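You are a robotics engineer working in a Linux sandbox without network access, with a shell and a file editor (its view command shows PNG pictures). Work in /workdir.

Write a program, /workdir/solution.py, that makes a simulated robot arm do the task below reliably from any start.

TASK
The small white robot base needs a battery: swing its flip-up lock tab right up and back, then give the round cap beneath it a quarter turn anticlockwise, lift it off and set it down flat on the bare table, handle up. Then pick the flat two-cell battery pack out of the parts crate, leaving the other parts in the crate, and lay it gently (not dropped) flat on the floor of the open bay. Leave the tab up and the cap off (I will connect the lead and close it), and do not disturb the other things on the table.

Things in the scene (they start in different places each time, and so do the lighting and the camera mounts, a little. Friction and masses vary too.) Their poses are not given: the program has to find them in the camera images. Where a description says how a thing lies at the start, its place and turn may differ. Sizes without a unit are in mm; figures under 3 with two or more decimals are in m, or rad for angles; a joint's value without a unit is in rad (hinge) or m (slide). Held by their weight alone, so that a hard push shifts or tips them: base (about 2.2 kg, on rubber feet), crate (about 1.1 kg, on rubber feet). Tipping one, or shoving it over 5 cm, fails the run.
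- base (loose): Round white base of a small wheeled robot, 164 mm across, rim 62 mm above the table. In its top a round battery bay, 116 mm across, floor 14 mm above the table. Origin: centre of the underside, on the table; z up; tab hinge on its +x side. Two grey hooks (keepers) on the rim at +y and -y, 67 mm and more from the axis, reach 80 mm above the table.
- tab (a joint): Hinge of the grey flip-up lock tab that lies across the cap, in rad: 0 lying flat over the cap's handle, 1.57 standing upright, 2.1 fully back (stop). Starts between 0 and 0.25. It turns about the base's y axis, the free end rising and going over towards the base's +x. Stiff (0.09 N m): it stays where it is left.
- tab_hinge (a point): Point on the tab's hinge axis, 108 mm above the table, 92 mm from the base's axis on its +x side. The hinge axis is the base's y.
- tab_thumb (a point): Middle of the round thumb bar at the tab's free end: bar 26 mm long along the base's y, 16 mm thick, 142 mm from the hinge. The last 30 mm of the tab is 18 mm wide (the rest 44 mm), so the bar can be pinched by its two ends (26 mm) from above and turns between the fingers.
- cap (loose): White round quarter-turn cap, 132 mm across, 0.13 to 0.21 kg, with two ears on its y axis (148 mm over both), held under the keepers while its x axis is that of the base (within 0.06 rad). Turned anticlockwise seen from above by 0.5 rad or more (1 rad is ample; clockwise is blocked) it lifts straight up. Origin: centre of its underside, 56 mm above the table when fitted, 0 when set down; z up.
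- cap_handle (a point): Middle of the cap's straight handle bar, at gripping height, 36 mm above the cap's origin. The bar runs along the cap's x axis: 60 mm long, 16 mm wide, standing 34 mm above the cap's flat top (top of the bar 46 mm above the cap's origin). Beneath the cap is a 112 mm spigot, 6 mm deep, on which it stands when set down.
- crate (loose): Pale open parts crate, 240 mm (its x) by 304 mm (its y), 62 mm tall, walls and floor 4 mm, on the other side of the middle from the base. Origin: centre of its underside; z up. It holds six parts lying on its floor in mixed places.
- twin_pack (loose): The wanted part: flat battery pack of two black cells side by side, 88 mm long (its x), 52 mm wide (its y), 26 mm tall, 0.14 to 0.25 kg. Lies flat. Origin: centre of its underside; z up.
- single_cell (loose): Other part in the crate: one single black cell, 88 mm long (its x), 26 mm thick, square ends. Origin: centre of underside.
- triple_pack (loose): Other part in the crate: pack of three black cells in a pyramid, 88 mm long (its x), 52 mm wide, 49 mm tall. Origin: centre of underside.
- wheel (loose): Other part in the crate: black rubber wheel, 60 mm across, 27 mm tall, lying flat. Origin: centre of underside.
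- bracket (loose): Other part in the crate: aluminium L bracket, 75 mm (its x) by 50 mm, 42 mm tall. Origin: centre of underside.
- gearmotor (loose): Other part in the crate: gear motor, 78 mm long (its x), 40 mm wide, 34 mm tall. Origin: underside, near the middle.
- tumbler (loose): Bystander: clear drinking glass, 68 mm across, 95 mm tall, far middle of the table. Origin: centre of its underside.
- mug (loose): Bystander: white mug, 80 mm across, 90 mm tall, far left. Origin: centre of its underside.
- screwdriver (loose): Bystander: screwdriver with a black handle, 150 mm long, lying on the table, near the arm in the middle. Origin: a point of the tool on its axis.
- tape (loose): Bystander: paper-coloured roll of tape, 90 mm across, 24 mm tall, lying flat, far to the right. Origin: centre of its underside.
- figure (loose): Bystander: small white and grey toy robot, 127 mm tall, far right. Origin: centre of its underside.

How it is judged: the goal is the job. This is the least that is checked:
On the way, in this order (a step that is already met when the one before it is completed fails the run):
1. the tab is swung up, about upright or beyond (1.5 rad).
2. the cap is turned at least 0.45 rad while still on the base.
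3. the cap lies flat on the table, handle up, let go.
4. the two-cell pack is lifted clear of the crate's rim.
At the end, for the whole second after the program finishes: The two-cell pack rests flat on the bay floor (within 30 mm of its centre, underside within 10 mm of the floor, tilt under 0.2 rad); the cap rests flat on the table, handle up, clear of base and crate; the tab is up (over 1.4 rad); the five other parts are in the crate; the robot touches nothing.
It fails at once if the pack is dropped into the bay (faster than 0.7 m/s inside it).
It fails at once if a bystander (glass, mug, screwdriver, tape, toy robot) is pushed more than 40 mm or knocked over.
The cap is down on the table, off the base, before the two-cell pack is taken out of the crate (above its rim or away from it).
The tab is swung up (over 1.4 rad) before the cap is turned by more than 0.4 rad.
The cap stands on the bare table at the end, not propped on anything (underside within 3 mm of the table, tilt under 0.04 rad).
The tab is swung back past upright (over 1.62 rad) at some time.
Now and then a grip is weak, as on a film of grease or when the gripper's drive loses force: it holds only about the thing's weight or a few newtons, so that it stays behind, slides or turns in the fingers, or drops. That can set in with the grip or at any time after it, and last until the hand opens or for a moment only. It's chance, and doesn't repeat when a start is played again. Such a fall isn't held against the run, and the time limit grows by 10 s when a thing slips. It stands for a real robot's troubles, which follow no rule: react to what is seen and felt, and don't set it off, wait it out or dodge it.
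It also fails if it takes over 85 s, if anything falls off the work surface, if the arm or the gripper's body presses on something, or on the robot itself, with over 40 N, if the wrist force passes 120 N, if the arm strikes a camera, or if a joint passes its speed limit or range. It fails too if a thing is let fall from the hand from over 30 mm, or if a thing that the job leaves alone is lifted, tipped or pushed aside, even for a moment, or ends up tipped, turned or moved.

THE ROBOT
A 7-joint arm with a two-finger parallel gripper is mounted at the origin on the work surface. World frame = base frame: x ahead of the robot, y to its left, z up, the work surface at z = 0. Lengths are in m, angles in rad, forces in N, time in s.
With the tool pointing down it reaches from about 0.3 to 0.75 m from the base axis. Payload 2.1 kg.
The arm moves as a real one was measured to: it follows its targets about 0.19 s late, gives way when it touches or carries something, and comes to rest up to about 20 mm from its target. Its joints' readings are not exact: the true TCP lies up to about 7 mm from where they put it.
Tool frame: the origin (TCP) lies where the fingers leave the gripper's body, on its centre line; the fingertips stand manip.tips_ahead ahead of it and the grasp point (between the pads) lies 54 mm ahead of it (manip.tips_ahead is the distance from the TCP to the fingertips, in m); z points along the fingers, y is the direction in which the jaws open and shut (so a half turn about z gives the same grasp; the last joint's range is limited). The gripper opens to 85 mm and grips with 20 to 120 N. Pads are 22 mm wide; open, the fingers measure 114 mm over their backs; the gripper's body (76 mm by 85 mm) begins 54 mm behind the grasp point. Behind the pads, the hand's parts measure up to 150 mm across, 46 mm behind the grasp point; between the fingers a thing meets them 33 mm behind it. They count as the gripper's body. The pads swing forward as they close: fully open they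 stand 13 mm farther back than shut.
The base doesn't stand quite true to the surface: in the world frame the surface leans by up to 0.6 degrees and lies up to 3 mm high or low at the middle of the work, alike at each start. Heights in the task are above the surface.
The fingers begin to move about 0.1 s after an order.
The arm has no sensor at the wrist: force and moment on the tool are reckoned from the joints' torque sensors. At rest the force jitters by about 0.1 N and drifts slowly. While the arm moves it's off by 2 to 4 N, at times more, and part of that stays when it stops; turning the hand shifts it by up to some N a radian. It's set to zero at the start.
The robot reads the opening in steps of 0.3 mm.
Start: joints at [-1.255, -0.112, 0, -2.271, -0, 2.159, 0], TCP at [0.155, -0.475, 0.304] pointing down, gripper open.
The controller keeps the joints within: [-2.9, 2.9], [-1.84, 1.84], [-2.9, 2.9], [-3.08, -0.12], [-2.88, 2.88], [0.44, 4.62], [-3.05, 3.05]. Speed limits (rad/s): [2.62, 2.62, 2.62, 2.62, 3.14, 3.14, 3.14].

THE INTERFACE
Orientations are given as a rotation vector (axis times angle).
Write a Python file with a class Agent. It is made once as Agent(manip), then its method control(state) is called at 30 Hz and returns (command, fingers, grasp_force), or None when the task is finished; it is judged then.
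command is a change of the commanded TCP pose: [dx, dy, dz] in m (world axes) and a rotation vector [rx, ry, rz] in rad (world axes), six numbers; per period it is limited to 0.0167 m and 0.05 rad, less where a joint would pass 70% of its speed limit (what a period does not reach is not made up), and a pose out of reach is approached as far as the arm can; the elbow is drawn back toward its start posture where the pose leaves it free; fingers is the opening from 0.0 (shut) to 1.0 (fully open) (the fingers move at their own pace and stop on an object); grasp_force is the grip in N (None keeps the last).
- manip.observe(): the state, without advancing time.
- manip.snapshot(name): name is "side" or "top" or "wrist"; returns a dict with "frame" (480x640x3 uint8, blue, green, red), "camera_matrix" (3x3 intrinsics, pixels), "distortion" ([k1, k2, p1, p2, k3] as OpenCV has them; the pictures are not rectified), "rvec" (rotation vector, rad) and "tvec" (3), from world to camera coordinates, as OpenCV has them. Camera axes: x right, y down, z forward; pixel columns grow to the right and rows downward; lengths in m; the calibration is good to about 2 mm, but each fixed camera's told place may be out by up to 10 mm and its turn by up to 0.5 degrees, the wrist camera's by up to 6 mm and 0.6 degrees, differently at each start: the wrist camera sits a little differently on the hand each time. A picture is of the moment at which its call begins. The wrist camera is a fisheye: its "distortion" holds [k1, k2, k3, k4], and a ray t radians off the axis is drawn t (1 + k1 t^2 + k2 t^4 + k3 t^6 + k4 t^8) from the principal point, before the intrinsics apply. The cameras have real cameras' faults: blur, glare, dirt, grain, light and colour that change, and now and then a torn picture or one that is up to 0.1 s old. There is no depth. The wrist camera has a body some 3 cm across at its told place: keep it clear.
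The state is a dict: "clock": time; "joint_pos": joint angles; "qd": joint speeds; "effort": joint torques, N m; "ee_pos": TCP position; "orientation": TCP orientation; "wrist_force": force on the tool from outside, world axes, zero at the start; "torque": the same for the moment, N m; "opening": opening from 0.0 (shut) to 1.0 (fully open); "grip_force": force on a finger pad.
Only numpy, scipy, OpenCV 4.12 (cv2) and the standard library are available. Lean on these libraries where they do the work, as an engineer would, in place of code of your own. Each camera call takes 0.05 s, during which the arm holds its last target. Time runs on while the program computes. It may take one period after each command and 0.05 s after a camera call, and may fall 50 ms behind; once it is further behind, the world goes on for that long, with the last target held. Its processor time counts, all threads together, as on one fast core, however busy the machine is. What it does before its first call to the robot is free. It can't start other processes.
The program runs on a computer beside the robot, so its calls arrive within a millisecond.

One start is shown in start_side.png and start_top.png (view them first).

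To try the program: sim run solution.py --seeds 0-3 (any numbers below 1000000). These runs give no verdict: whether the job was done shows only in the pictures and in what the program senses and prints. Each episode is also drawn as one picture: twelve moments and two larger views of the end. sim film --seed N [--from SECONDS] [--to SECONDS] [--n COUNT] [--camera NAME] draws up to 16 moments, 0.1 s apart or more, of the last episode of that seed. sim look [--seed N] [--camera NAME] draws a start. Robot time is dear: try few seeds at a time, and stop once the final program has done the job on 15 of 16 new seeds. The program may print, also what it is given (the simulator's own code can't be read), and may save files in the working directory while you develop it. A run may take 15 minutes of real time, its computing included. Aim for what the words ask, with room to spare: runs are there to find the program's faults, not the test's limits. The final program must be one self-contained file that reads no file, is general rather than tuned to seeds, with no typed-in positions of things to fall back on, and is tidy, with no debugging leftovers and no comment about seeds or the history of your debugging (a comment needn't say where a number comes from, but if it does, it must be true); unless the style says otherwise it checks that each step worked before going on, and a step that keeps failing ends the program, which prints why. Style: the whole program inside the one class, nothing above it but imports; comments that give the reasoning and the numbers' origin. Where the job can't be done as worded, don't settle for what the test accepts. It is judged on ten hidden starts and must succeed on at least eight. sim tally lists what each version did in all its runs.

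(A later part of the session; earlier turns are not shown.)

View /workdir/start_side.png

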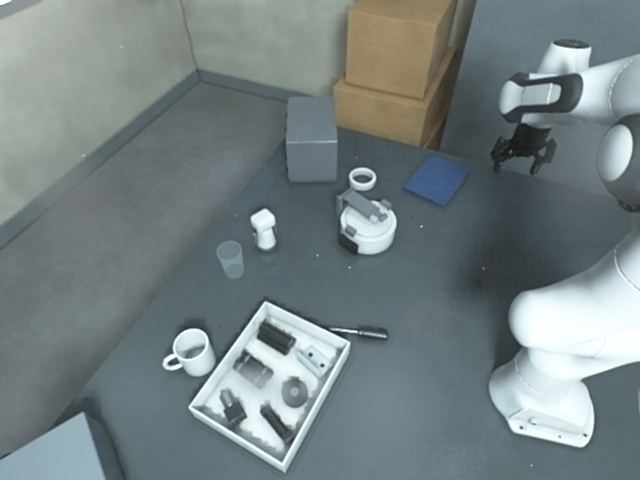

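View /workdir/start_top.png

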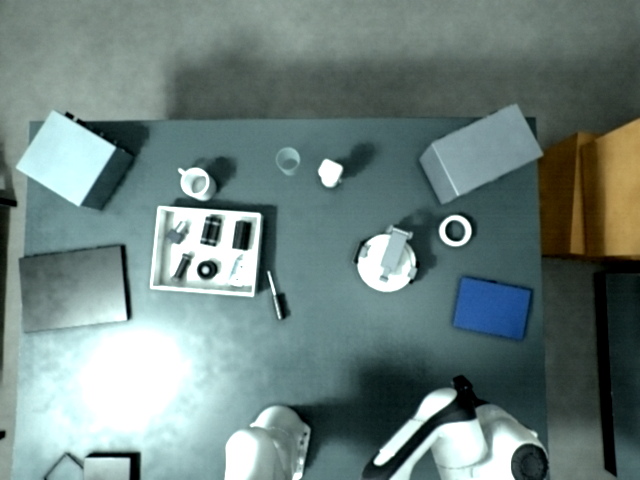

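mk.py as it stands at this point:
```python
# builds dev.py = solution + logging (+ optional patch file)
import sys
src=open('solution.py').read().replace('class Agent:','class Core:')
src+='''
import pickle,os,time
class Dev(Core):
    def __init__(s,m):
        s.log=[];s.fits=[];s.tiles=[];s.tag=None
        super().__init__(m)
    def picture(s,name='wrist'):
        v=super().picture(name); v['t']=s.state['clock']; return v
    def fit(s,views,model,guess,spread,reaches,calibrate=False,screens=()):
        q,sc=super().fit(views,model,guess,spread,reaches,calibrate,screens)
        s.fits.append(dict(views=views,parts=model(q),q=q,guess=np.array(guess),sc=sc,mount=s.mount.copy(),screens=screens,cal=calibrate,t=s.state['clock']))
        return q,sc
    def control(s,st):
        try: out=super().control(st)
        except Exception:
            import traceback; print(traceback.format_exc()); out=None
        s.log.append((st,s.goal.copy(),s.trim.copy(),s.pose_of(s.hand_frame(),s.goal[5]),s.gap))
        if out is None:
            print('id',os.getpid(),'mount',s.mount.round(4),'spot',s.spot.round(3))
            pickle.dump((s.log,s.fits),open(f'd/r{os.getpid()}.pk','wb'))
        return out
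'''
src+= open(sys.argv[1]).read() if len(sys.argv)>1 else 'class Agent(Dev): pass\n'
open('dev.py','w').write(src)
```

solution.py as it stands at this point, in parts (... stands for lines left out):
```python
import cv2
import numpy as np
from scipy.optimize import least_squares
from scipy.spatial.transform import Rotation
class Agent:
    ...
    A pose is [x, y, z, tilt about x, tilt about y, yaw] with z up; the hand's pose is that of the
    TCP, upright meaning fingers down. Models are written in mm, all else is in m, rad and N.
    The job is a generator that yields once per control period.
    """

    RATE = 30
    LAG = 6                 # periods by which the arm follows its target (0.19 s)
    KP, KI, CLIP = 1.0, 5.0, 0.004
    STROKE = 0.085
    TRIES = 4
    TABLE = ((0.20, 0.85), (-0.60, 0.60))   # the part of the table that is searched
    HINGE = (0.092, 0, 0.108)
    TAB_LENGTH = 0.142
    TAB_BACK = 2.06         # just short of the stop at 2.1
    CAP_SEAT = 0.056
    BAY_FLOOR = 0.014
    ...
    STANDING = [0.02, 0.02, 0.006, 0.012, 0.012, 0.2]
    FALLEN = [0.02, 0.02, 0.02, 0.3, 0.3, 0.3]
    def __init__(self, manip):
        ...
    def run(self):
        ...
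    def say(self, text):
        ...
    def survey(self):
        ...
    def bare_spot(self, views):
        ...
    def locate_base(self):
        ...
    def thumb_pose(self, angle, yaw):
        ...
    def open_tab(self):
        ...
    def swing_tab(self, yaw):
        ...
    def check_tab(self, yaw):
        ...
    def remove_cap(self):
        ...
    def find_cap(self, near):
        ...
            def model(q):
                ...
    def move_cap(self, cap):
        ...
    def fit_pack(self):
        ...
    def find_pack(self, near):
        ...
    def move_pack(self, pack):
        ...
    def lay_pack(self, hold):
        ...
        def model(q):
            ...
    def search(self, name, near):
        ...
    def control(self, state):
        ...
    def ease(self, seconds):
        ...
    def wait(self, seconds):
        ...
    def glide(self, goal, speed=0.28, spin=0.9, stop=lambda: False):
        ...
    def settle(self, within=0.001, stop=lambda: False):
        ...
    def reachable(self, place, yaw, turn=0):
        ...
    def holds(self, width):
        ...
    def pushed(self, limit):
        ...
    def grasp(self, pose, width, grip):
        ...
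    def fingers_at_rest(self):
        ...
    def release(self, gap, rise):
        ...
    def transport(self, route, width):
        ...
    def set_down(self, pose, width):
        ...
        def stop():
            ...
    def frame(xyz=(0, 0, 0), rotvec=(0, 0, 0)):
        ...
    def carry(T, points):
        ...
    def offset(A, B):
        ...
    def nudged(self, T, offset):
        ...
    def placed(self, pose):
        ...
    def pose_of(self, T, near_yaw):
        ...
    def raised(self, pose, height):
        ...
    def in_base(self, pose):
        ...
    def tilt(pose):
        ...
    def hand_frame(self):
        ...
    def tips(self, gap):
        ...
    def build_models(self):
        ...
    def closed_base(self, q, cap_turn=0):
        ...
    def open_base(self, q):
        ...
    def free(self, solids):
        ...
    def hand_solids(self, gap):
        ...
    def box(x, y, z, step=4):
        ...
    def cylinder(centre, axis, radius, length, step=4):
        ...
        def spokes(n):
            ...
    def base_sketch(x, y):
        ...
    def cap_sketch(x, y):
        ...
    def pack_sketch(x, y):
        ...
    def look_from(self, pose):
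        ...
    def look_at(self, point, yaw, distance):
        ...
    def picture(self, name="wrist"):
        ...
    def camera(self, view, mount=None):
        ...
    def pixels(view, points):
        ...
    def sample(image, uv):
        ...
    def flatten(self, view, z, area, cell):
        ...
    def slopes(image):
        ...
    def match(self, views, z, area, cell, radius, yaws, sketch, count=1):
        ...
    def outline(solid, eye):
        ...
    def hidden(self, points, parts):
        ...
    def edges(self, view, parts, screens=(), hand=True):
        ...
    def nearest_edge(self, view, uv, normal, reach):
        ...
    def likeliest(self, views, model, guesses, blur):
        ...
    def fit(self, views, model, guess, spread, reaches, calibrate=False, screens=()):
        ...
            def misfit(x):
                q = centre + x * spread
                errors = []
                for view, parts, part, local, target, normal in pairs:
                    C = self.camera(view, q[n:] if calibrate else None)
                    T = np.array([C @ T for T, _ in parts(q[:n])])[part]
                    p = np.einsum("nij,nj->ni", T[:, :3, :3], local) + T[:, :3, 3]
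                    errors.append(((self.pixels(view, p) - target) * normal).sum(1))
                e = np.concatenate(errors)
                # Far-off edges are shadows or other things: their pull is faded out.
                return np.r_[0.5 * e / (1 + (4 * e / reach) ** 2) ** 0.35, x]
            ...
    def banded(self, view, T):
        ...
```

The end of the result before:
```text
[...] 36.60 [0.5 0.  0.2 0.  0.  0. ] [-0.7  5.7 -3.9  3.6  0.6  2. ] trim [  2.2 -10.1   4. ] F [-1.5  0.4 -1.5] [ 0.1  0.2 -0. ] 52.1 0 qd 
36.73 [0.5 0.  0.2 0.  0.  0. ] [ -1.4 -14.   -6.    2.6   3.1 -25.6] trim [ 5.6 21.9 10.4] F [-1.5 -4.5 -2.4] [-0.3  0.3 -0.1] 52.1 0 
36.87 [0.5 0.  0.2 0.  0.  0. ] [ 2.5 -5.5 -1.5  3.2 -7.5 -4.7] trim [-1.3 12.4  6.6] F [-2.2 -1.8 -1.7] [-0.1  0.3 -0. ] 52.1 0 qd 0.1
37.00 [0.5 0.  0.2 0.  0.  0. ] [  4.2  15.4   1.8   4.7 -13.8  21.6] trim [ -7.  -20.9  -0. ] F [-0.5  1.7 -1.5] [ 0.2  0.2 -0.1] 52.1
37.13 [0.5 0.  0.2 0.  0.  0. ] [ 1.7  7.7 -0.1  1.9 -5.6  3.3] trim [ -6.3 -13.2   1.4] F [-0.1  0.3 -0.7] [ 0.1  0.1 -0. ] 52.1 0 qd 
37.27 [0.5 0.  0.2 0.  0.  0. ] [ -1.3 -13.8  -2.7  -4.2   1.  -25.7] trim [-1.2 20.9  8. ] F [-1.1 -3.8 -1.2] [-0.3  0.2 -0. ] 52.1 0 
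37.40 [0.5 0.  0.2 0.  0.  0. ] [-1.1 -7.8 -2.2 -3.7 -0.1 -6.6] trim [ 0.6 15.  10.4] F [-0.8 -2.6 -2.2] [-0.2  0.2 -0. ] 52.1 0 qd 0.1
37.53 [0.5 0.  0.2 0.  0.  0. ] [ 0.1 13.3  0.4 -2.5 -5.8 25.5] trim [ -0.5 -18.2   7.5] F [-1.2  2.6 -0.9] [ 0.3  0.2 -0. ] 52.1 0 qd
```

```bash
cd /workdir; cat > idn.py <<'E'
import pickle,numpy as np,sys
from solution import *
np.set_printoptions(precision=4,suppress=True,linewidth=200)
A=Agent.__new__(Agent)
DH=[(0,.333,0),(0,0,-1),(0,.316,1),(.0825,0,1),(-.0825,.384,-1),(0,0,1),(.088,0,1)]
def jac(q,p):
    T=np.eye(4);J=[]
    for (a,d,al),t in zip(DH,q):
        T=T@A.frame((a,0,0),(al*np.pi/2,0,0))@A.frame((0,0,d),(0,0,t)); J.append(np.r_[np.cross(T[:3,2],p-T[:3,3]),T[:3,2]])
    return np.array(J).T,T
rows=[]
for id in sys.argv[1:]:
    log,_=pickle.load(open(f'd/r{id}.pk','rb'))
    t=np.array([l[0]['clock'] for l in log]);Q=np.array([l[0]['joint_pos'] for l in log]);QD=np.array([l[0]['qd'] for l in log])
    QC=[]
    for st,g,tr,h,gap in log:
        J,T=jac(st['joint_pos'],st['ee_pos'])
        tg=A.nudged(A.placed(g)@A.frame(rotvec=(np.pi,0,0)),tr)
        q=st['joint_pos'].copy(); E=np.linalg.inv(T)@A.frame(st['ee_pos'],st['orientation'])
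        for _ in range(3):
            J,T=jac(q,np.zeros(3)); T=T@E; J,_=jac(q,T[:3,3]); q+=np.linalg.pinv(J)@A.offset(tg,T)
        QC.append(q)
    print(E[:3,3],Q[::150].round(2))
    QC=np.array(QC); QDD=np.gradient(QD,t,axis=0)
    for d in (1,2,3):
      print('delay',d)
      for j in range(7):
        e=QC[:-d,j]-Q[d:,j];v=QD[d:,j];ok=(abs(v)>.02)&(t[d:]<(24 if id=='10445' else 14))&(t[d:]-t[:-d]<d/30+.01)
        X=np.c_[v,np.sign(v),np.ones(len(v)),QDD[d:,j]][ok];c=np.linalg.lstsq(X,e[ok],rcond=None)[0]
        print(j,ok.sum(),c,np.std(e[ok]-X@c).round(4))
E
python3 idn.py 10445 8630
cat > t3.py <<'E'
import pickle,numpy as np,cv2
from solution import *
np.set_printoptions(precision=4,suppress=True,linewidth=200)
A=Agent.__new__(Agent);A.build_models()
_,F=pickle.load(open('d/r10445.pk','rb'));f=F[-1];A.mount=f['mount'].copy()
vs=f['views'];P=[v['pads'] for v in vs]
for v in vs:
    v['pads']=[A.box((-1,1),(0,1),(0,1))]; v['hand'][0]=A.box((-38,38),(-48,48),(-90,-28),0)
q,s=A.fit(vs,A.closed_base,f['q'],A.STANDING+[.1],(8,5,3,3,2.5,2.5,2.5),True);print(q,s,A.mount)
for v,p in zip(vs,P):
    print(A.fit([v],A.closed_base,q,A.STANDING+[.1],(3,2.5))); v['pads']=p
ims=[]
for i in (1,2,4):
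    v=vs[i];k=4
    im=cv2.cvtColor(cv2.resize(cv2.convertScaleAbs(v['grey'],alpha=1.6),None,fx=k,fy=k,interpolation=cv2.INTER_CUBIC),cv2.COLOR_GRAY2BGR)
    for p in A.edges(v,[(v['tool'],v['pads'])],(),False)[2]: cv2.circle(im,tuple(((p+.5)*k).astype(int)),1,(0,0,255),-1)
    ims.append(im[290*k:430*k,100*k:520*k])
cv2.imwrite('d/a.png',np.vstack(ims))
E
python3 t3.py
```

View /workdir/d/a.png

```text
[ 0.     -0.      0.2078] [[-1.25 -0.11 -0.   -2.27  0.    2.16  0.  ]
 [-0.68  0.38  0.18 -1.77 -0.06  2.13 -0.48]
 [-0.64  0.23  0.1  -1.75 -0.03  2.   -1.82]
 [-0.46  0.39 -0.15 -1.8   0.07  2.18  1.01]
 [-0.09 -0.04  0.09 -2.33  0.    2.3   0.  ]
 [-0.02  0.01 -0.01 -2.39  0.    2.39 -0.01]
 [-0.01  0.07  0.01 -2.45 -0.    2.49 -0.02]
 [ 0.01  0.06  0.   -2.37  0.01  2.44 -0.01]]
delay 1
0 390 [ 0.133   0.0056 -0.0078  0.017 ] 0.0091
1 316 [ 0.221   0.0143 -0.0075  0.0288] 0.0146
2 433 [0.1345 0.008  0.012  0.0066] 0.01
3 298 [0.2213 0.023  0.0026 0.0189] 0.0196
4 196 [ 0.1789  0.0121 -0.0025  0.0088] 0.0073
5 250 [ 0.1211  0.0331 -0.0068  0.0137] 0.0116
6 374 [0.1866 0.0166 0.0054 0.0126] 0.0075
delay 2
0 389 [ 0.1018  0.0067 -0.0085  0.015 ] 0.0084
1 316 [ 0.2033  0.0137 -0.0079  0.0233] 0.0124
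2 433 [0.1014 0.0084 0.012  0.0035] 0.0099
3 298 [0.2016 0.022  0.0023 0.0138] 0.0172
4 196 [ 0.1627  0.0114 -0.002   0.0053] 0.0073
5 250 [ 0.1124  0.0319 -0.007   0.0104] 0.0101
6 374 [0.1547 0.0166 0.0053 0.0076] 0.0057
delay 3
0 388 [ 0.0702  0.0078 -0.0091  0.0131] 0.0079
1 316 [ 0.1823  0.0132 -0.0082  0.0176] 0.0111
2 433 [0.0672 0.0087 0.0119 0.0008] 0.0099
3 298 [0.1778 0.0212 0.0021 0.0083] 0.0159
4 196 [ 0.1404  0.0109 -0.0017  0.0013] 0.0074
5 250 [ 0.0963  0.0311 -0.0072  0.0065] 0.0093
6 374 [0.122  0.0166 0.0053 0.0033] 0.0051
[0.     0.     0.2078] [[-1.25 -0.11  0.   -2.27  0.    2.16 -0.  ]
 [-0.66  0.4   0.18 -1.7  -0.05  2.07 -0.38]
 [-0.63  0.35  0.04 -1.9  -0.01  2.26 -1.02]
 [-0.62  0.29  0.07 -1.83  0.19  2.25 -1.1 ]
 [-0.58  0.38  0.08 -1.57  0.28  2.13 -1.05]
 [-0.59  0.4   0.12 -1.66  0.32  2.26 -1.1 ]
 [-0.6   0.33  0.1  -1.65  0.32  2.17 -1.1 ]
 [-0.49  0.41  0.06 -1.44 -0.01  1.86 -0.88]
 [-0.59  0.41  0.12 -1.64  0.32  2.26 -1.1 ]]
delay 1
0 194 [ 0.1405  0.0059 -0.0092  0.0191] 0.0064
1 161 [ 0.2509  0.0178 -0.0083  0.0258] 0.0083
2 186 [0.1433 0.0074 0.0176 0.0046] 0.0038
3 120 [0.2387 0.0272 0.0029 0.0177] 0.012
4 98 [ 0.1543  0.0155 -0.0099  0.0088] 0.0048
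5 128 [ 0.1771  0.0313 -0.0126  0.0133] 0.0075
6 140 [0.1854 0.0165 0.0069 0.0138] 0.0066
delay 2
0 194 [ 0.1112  0.0067 -0.0103  0.0176] 0.0055
1 161 [ 0.2245  0.0176 -0.0089  0.0194] 0.0075
2 186 [0.1097 0.0077 0.0176 0.0016] 0.004
3 120 [0.2149 0.0261 0.0017 0.0129] 0.0087
4 98 [ 0.131   0.0151 -0.0099  0.0046] 0.0047
5 128 [ 0.1659  0.0299 -0.0123  0.0103] 0.0069
6 140 [0.1534 0.0164 0.007  0.0089] 0.0052
delay 3
0 194 [ 0.0817  0.0073 -0.0111  0.0158] 0.0049
1 161 [ 0.1965  0.0173 -0.0093  0.0132] 0.0071
2 186 [ 0.0753  0.008   0.0176 -0.0006] 0.0043
3 120 [0.1885 0.0251 0.0008 0.0073] 0.0069
4 98 [ 0.1041  0.0146 -0.0098  0.0006] 0.0045
5 128 [ 0.1487  0.0288 -0.0122  0.0065] 0.0067
6 140 [0.1208 0.0163 0.007  0.0047] 0.0047
[ 0.5352 -0.3294  0.0057  0.0047  0.0012  0.0645  0.0331] 0.66469496 [ 0.0044 -0.0006  0.0017 -0.0031 -0.0127  0.0029]
(array([ 0.5351, -0.33  ,  0.0062,  0.0052, -0.0049,  0.0653,  0.028 ]), np.float32(0.7108051))
(array([ 0.5359, -0.3286,  0.0057,  0.0077, -0.0004,  0.0633,  0.0287]), np.float32(0.6886717))
(array([ 0.5354, -0.3297,  0.0058,  0.0007,  0.0017,  0.0609,  0.0229]), np.float32(0.7257615))
(array([ 0.5348, -0.3298,  0.0057, -0.0022,  0.0019,  0.0574,  0.0105]), np.float32(0.710949))
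(array([ 0.535 , -0.329 ,  0.0056,  0.0129,  0.002 ,  0.0656,  0.0017]), np.float32(0.7530072))
(array([ 0.5358, -0.3291,  0.0063,  0.0029, -0.0048,  0.0658,  0.0344]), np.float32(0.666809))
```

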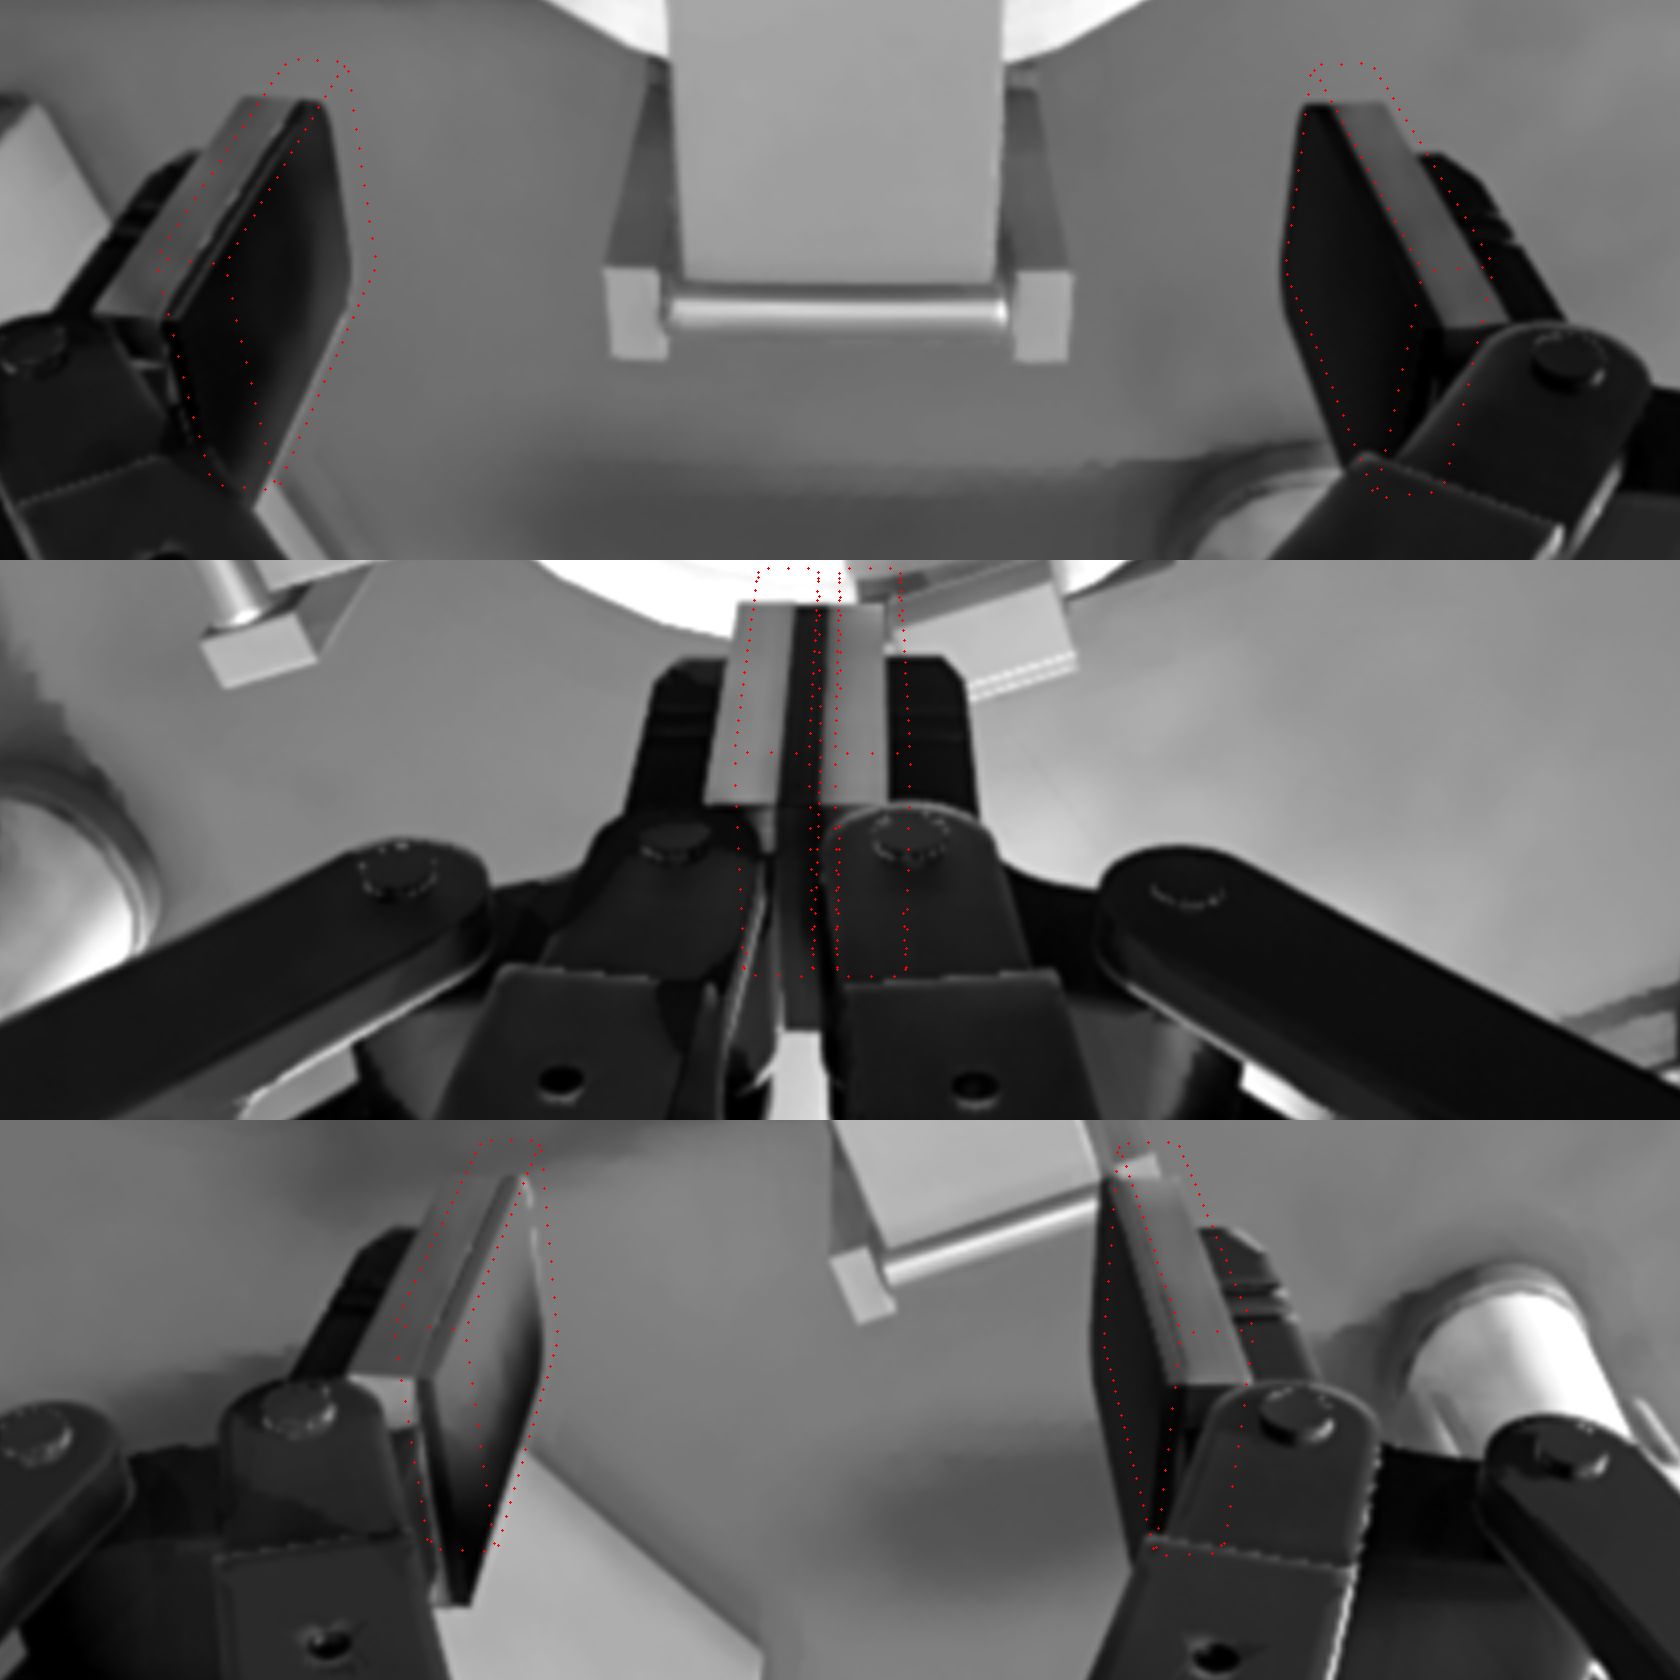

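```bash
cd /workdir; cat > p_pad.py <<'E'
class Agent(Dev):
    def run(s):
        s.spot=np.zeros(2); vs=[s.picture()]
        for g in (.052,0):
            s.gap=g; yield from s.wait(.55); vs.append(s.picture()); vs[-1]['gap']=s.state['opening']*.085
        vs[0]['gap']=.085
        pickle.dump(vs,open(f'd/pad{os.getpid()}.pk','wb'))
E
python3 mk.py p_pad.py; sed -i 's/KP, KI, CLIP = 1.0, 5.0/KP, KI, CLIP = 0.0, 0.0/' dev.py; sim run dev.py --seeds 20-35 | tail -1
cat > t4.py <<'E'
import pickle,numpy as np,cv2,glob
from solution import *
np.set_printoptions(precision=2,suppress=True,linewidth=200)
A=Agent.__new__(Agent);A.manip=type('m',(),{'tips_ahead':.0726})
S=[pickle.load(open(f,'rb')) for f in sorted(glob.glob('d/pad*.pk'))]
def wires(g,gap):
    # g: xnear,xfar,dz tip,length,y inner light,y outer,y face, dz silicone
    y,z=500*gap,1000*A.tips(gap)+g[2]; segs=[]
    for s in (1,-1):
        a,b,f=s*(y+g[4]),s*(y+g[5]),s*(y+g[6])
        segs+=[((g[0],a,z),(g[0],b,z),6),((g[0],a,z-g[3]),(g[0],b,z-g[3]),4),((g[0],b,z-1),(g[0],b,z-g[3]+1),12),((g[0],a,z-1),(g[0],a,z-g[3]+1),12)]
        if gap>.03: segs+=[((g[0]+3,f,z+g[7]),(g[1]-4,f,z+g[7]),10),((g[1],f,z-5),(g[1],f,z-22),10)]
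    P=np.concatenate([np.add(a,np.outer((np.arange(n)+.5)/n,np.subtract(b,a))) for a,b,n in segs])/1000
    T=np.concatenate([np.tile(np.subtract(b,a)/np.linalg.norm(np.subtract(b,a)),(n,1)) for a,b,n in segs])
    return P,T
def proj(v,g,m):
    P,T=wires(g,v['gap']);C=A.camera(v,m)@v['tool'];uv=A.pixels(v,A.carry(C,P));d=A.pixels(v,A.carry(C,P+.001*T))-uv
    return uv,d[:,::-1]*(1,-1)/np.linalg.norm(d,axis=1)[:,None]
g=np.array([-10,10,-4,33,1.5,6.5,0,0.]);sp=np.array([.0035]*3+[.006]*3);M=np.zeros((len(S),6))
for k,vs in enumerate(S):
    best=-9
    Fs=[]
    for v in vs:
        gy,gx=np.gradient(v['grey']);Fs.append(cv2.GaussianBlur(np.dstack([gx*gx-gy*gy,2*gx*gy])/(gx*gx+gy*gy+9)[...,None],(0,0),1.2))
    for tz in (-.005,0,.005):
        pr=[proj(v,g,np.array([0,0,tz,0,0,0])) for v in vs]
        for du in range(-24,25,2):
            for dv in range(-24,25,2):
                s=sum((A.sample(F,(uv+(du,dv))[None])[0]*np.c_[n[:,0]**2-n[:,1]**2,2*n[:,0]*n[:,1]]).sum() for F,(uv,n) in zip(Fs,pr))
                if s>best: best=s;M[k]=[du*.145/419,dv*.145/419,tz,0,0,0]
for reach in (5,4,3,3,2.5,2.5):
    D=[]
    for k,vs in enumerate(S):
        for v in vs:
            uv,n=proj(v,g,M[k]);sh,w=A.nearest_edge(v,uv,n,reach);D.append((k,v,uv+sh[:,None]*n,n*w[:,None]))
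    def res(x):
        m=x[8:].reshape(-1,6)
        e=np.concatenate([((proj(v,x[:8],m[k]*sp)[0]-t)*n).sum(1) for k,v,t,n in D])
        return np.r_[e/(1+(e/.8)**2)**.35,m.ravel(),x[7]*3]
    x=least_squares(res,np.r_[g,(M/sp).ravel()],max_nfev=3).x;g=x[:8];M=x[8:].reshape(-1,6)*sp;print(g)
print(M*1000)
ims=[]
for k in range(4):
  row=[]
  for v in S[k][::2]:
    im=cv2.cvtColor(cv2.resize(cv2.convertScaleAbs(v['grey'],alpha=1.8),None,fx=3,fy=3,interpolation=cv2.INTER_CUBIC),cv2.COLOR_GRAY2BGR)
    for p in proj(v,g,M[k])[0]: cv2.circle(im,tuple(((p+.5)*3).astype(int)),1,(0,0,255),-1)
    row.append(im[280*3:420*3,100*3:500*3] if v['gap'] else im[280*3:420*3,230*3:380*3])
  ims.append(np.hstack(row))
cv2.imwrite('d/a.png',np.vstack(ims))
E
time python3 t4.py
```

View /workdir/d/a.png

```text
16 run
[-10.32  10.42  -3.84  33.23   1.52   6.68  -0.13   1.88]
[-10.56  10.29  -4.17  33.1    1.63   6.63  -0.19   2.07]
[-10.64  10.22  -4.26  33.06   1.68   6.61  -0.22   2.1 ]
[-10.66  10.2   -4.28  33.04   1.69   6.61  -0.22   2.1 ]
[-10.67  10.2   -4.28  33.03   1.7    6.6   -0.22   2.12]
[-10.68  10.2   -4.28  33.03   1.7    6.6   -0.22   2.12]
[[ 1.56 -0.63 -2.18 -7.28 -3.41 -3.38]
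 [ 0.33 -1.61 -1.71 -2.01  5.07 -0.32]
 [ 1.2   1.3  -3.89 -9.61  2.51  2.74]
 [ 1.21  1.62  2.48  0.29  2.24 -4.25]
 [-3.55 -5.49  0.96 -4.63 -1.62 -6.24]
 [-1.59  2.94 -0.4   2.1  -8.2  -1.44]
 [ 0.62  4.11 -0.23 -4.95 -5.19  4.22]
 [ 3.52 -1.27  1.87 -2.54  5.86  0.  ]
 [-1.86 -2.87  1.33  1.44  1.08 -0.06]
 [ 1.14  3.41 -1.71 -3.52  0.   -9.16]
 [ 1.98  3.    2.72  3.22 -6.96 -2.25]
 [ 5.05 -3.4  -1.32 -4.87  2.38  7.25]
 [ 1.13 -0.11 -2.54 -2.37 -4.88  5.29]
 [ 1.65 -5.58 -0.63 -0.44 -2.38  6.6 ]
 [-2.19  2.96  0.44 -5.19  5.39  0.17]
 [ 2.71  1.62  4.81 -6.21 -5.94 -5.98]]

real	0m41.703s
user	0m51.465s
sys	0m0.400s
```

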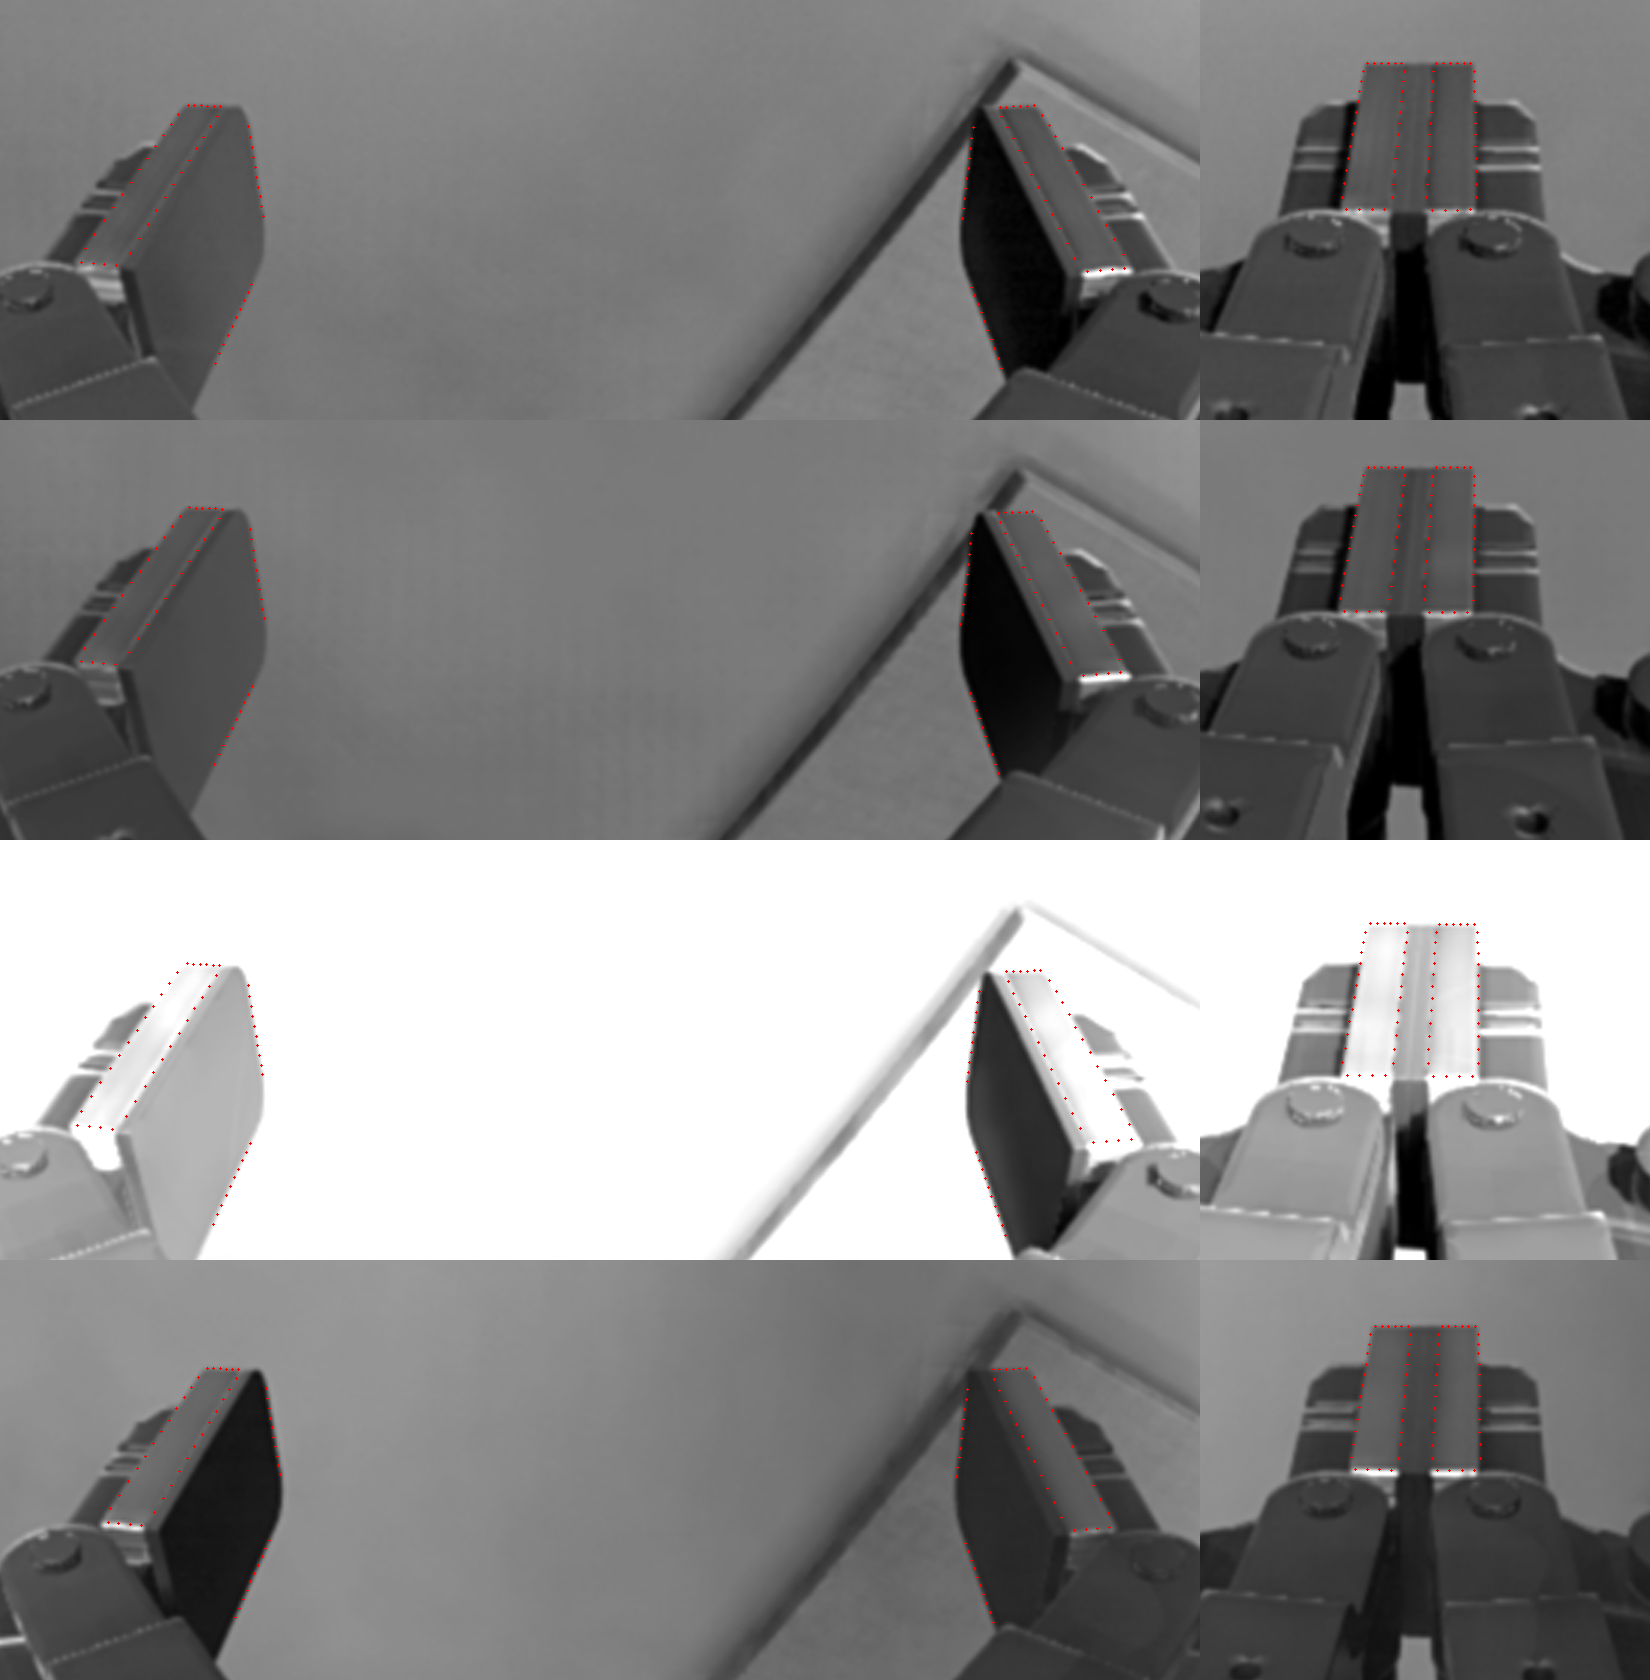

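```bash
cd /workdir; cat > idn2.py <<'E'
exec(open('idn.py').read().split('rows=[]')[0])
D=[]
for id,keep in (('10445',lambda t:t<24.2),('8630',lambda t:(t<13.8)|(t>18.6))):
    log,_=pickle.load(open(f'd/r{id}.pk','rb'))
    t=np.array([l[0]['clock'] for l in log]);Q=np.array([l[0]['joint_pos'] for l in log]);QD=np.array([l[0]['qd'] for l in log])
    TG=[A.nudged(A.placed(g)@A.frame(rotvec=(np.pi,0,0)),tr) for st,g,tr,h,gap in log]
    QDD=np.gradient(QD,t,axis=0); S=np.zeros(7); d=2
    for i in range(d,len(t)):
        st=log[i][0];J,_=jac(Q[i],st['ee_pos'])
        S=np.clip(S+(Q[i]-Q[i-1])/.002,-1,1)
        if keep(t[i]) and t[i]-t[i-d]<d/30+.01 and abs(QDD[i]).max()<.8 and abs(QD[i]).max()<.35:
            D.append((J,A.offset(TG[i-d],A.frame(st['ee_pos'],st['orientation'])),QD[i],S.copy(),id=='8630'))
J,E,V,S,run=map(np.array,zip(*D));print(len(J))
def pred(x,hy):
    Kq=np.array([40,30,50,25,35,25,10.]);Kx=np.array([x[28]]*3+[x[29]]*3)*hy
    K=np.diag(Kq)+np.einsum('nij,i,nik->njk',J,Kx,J)
    tau=x[:7]*S+np.where(run[:,None],x[7:14],x[14:21])+x[21:28]*V
    return np.einsum('nij,nj->ni',J,np.linalg.solve(K,tau[...,None])[...,0])+np.einsum('nij,nj->ni',J,V)*np.array([x[30]]*3+[x[31]]*3)
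w=np.array([1,1,1,.3,.3,.3])*1000
for hy in (0,1):
    r=least_squares(lambda x:np.r_[((pred(x,hy)-E)*w).ravel(),x[7:28]*.3],np.r_[np.zeros(28),400,15,.1,.1],x_scale='jac',loss='soft_l1')
    print(hy,r.x[:28].reshape(4,7),r.x[28:],((pred(r.x,hy)-E)*1000).std(0))
E
python3 idn2.py
```

```text
1150
0 [[ 0.0393  0.0231  0.0225  0.0429  0.1074  0.2181  0.0839]
 [ 0.78   -0.2268 -0.9159  0.0261 -0.0715 -0.1132  0.1047]
 [-0.1142 -0.2344  0.1881 -0.0196 -0.05   -0.0578 -0.0029]
 [-2.0845  0.3562 -2.6979  1.1283  3.0992  2.2568  1.292 ]] [-509.6221 -321.1219    0.2111    0.1997] [ 4.8962  2.9873  3.2058  7.1026 11.6052 10.5593]
1 [[  0.4076   0.4609   0.5554   0.3489   0.441    0.7233   0.3577]
 [  2.086   -2.2006  -2.4971   1.319    0.3919   0.1617   0.1389]
 [  0.5179  -1.7128  -0.0181   1.0325  -0.0013   0.1645  -0.0484]
 [-15.1028   6.7713  -6.7747   5.0874   8.2252   3.4846   5.5882]] [440.6533  26.1078   0.1407   0.1044] [4.6553 2.7955 3.0562 8.1065 9.7987 9.2264]
```

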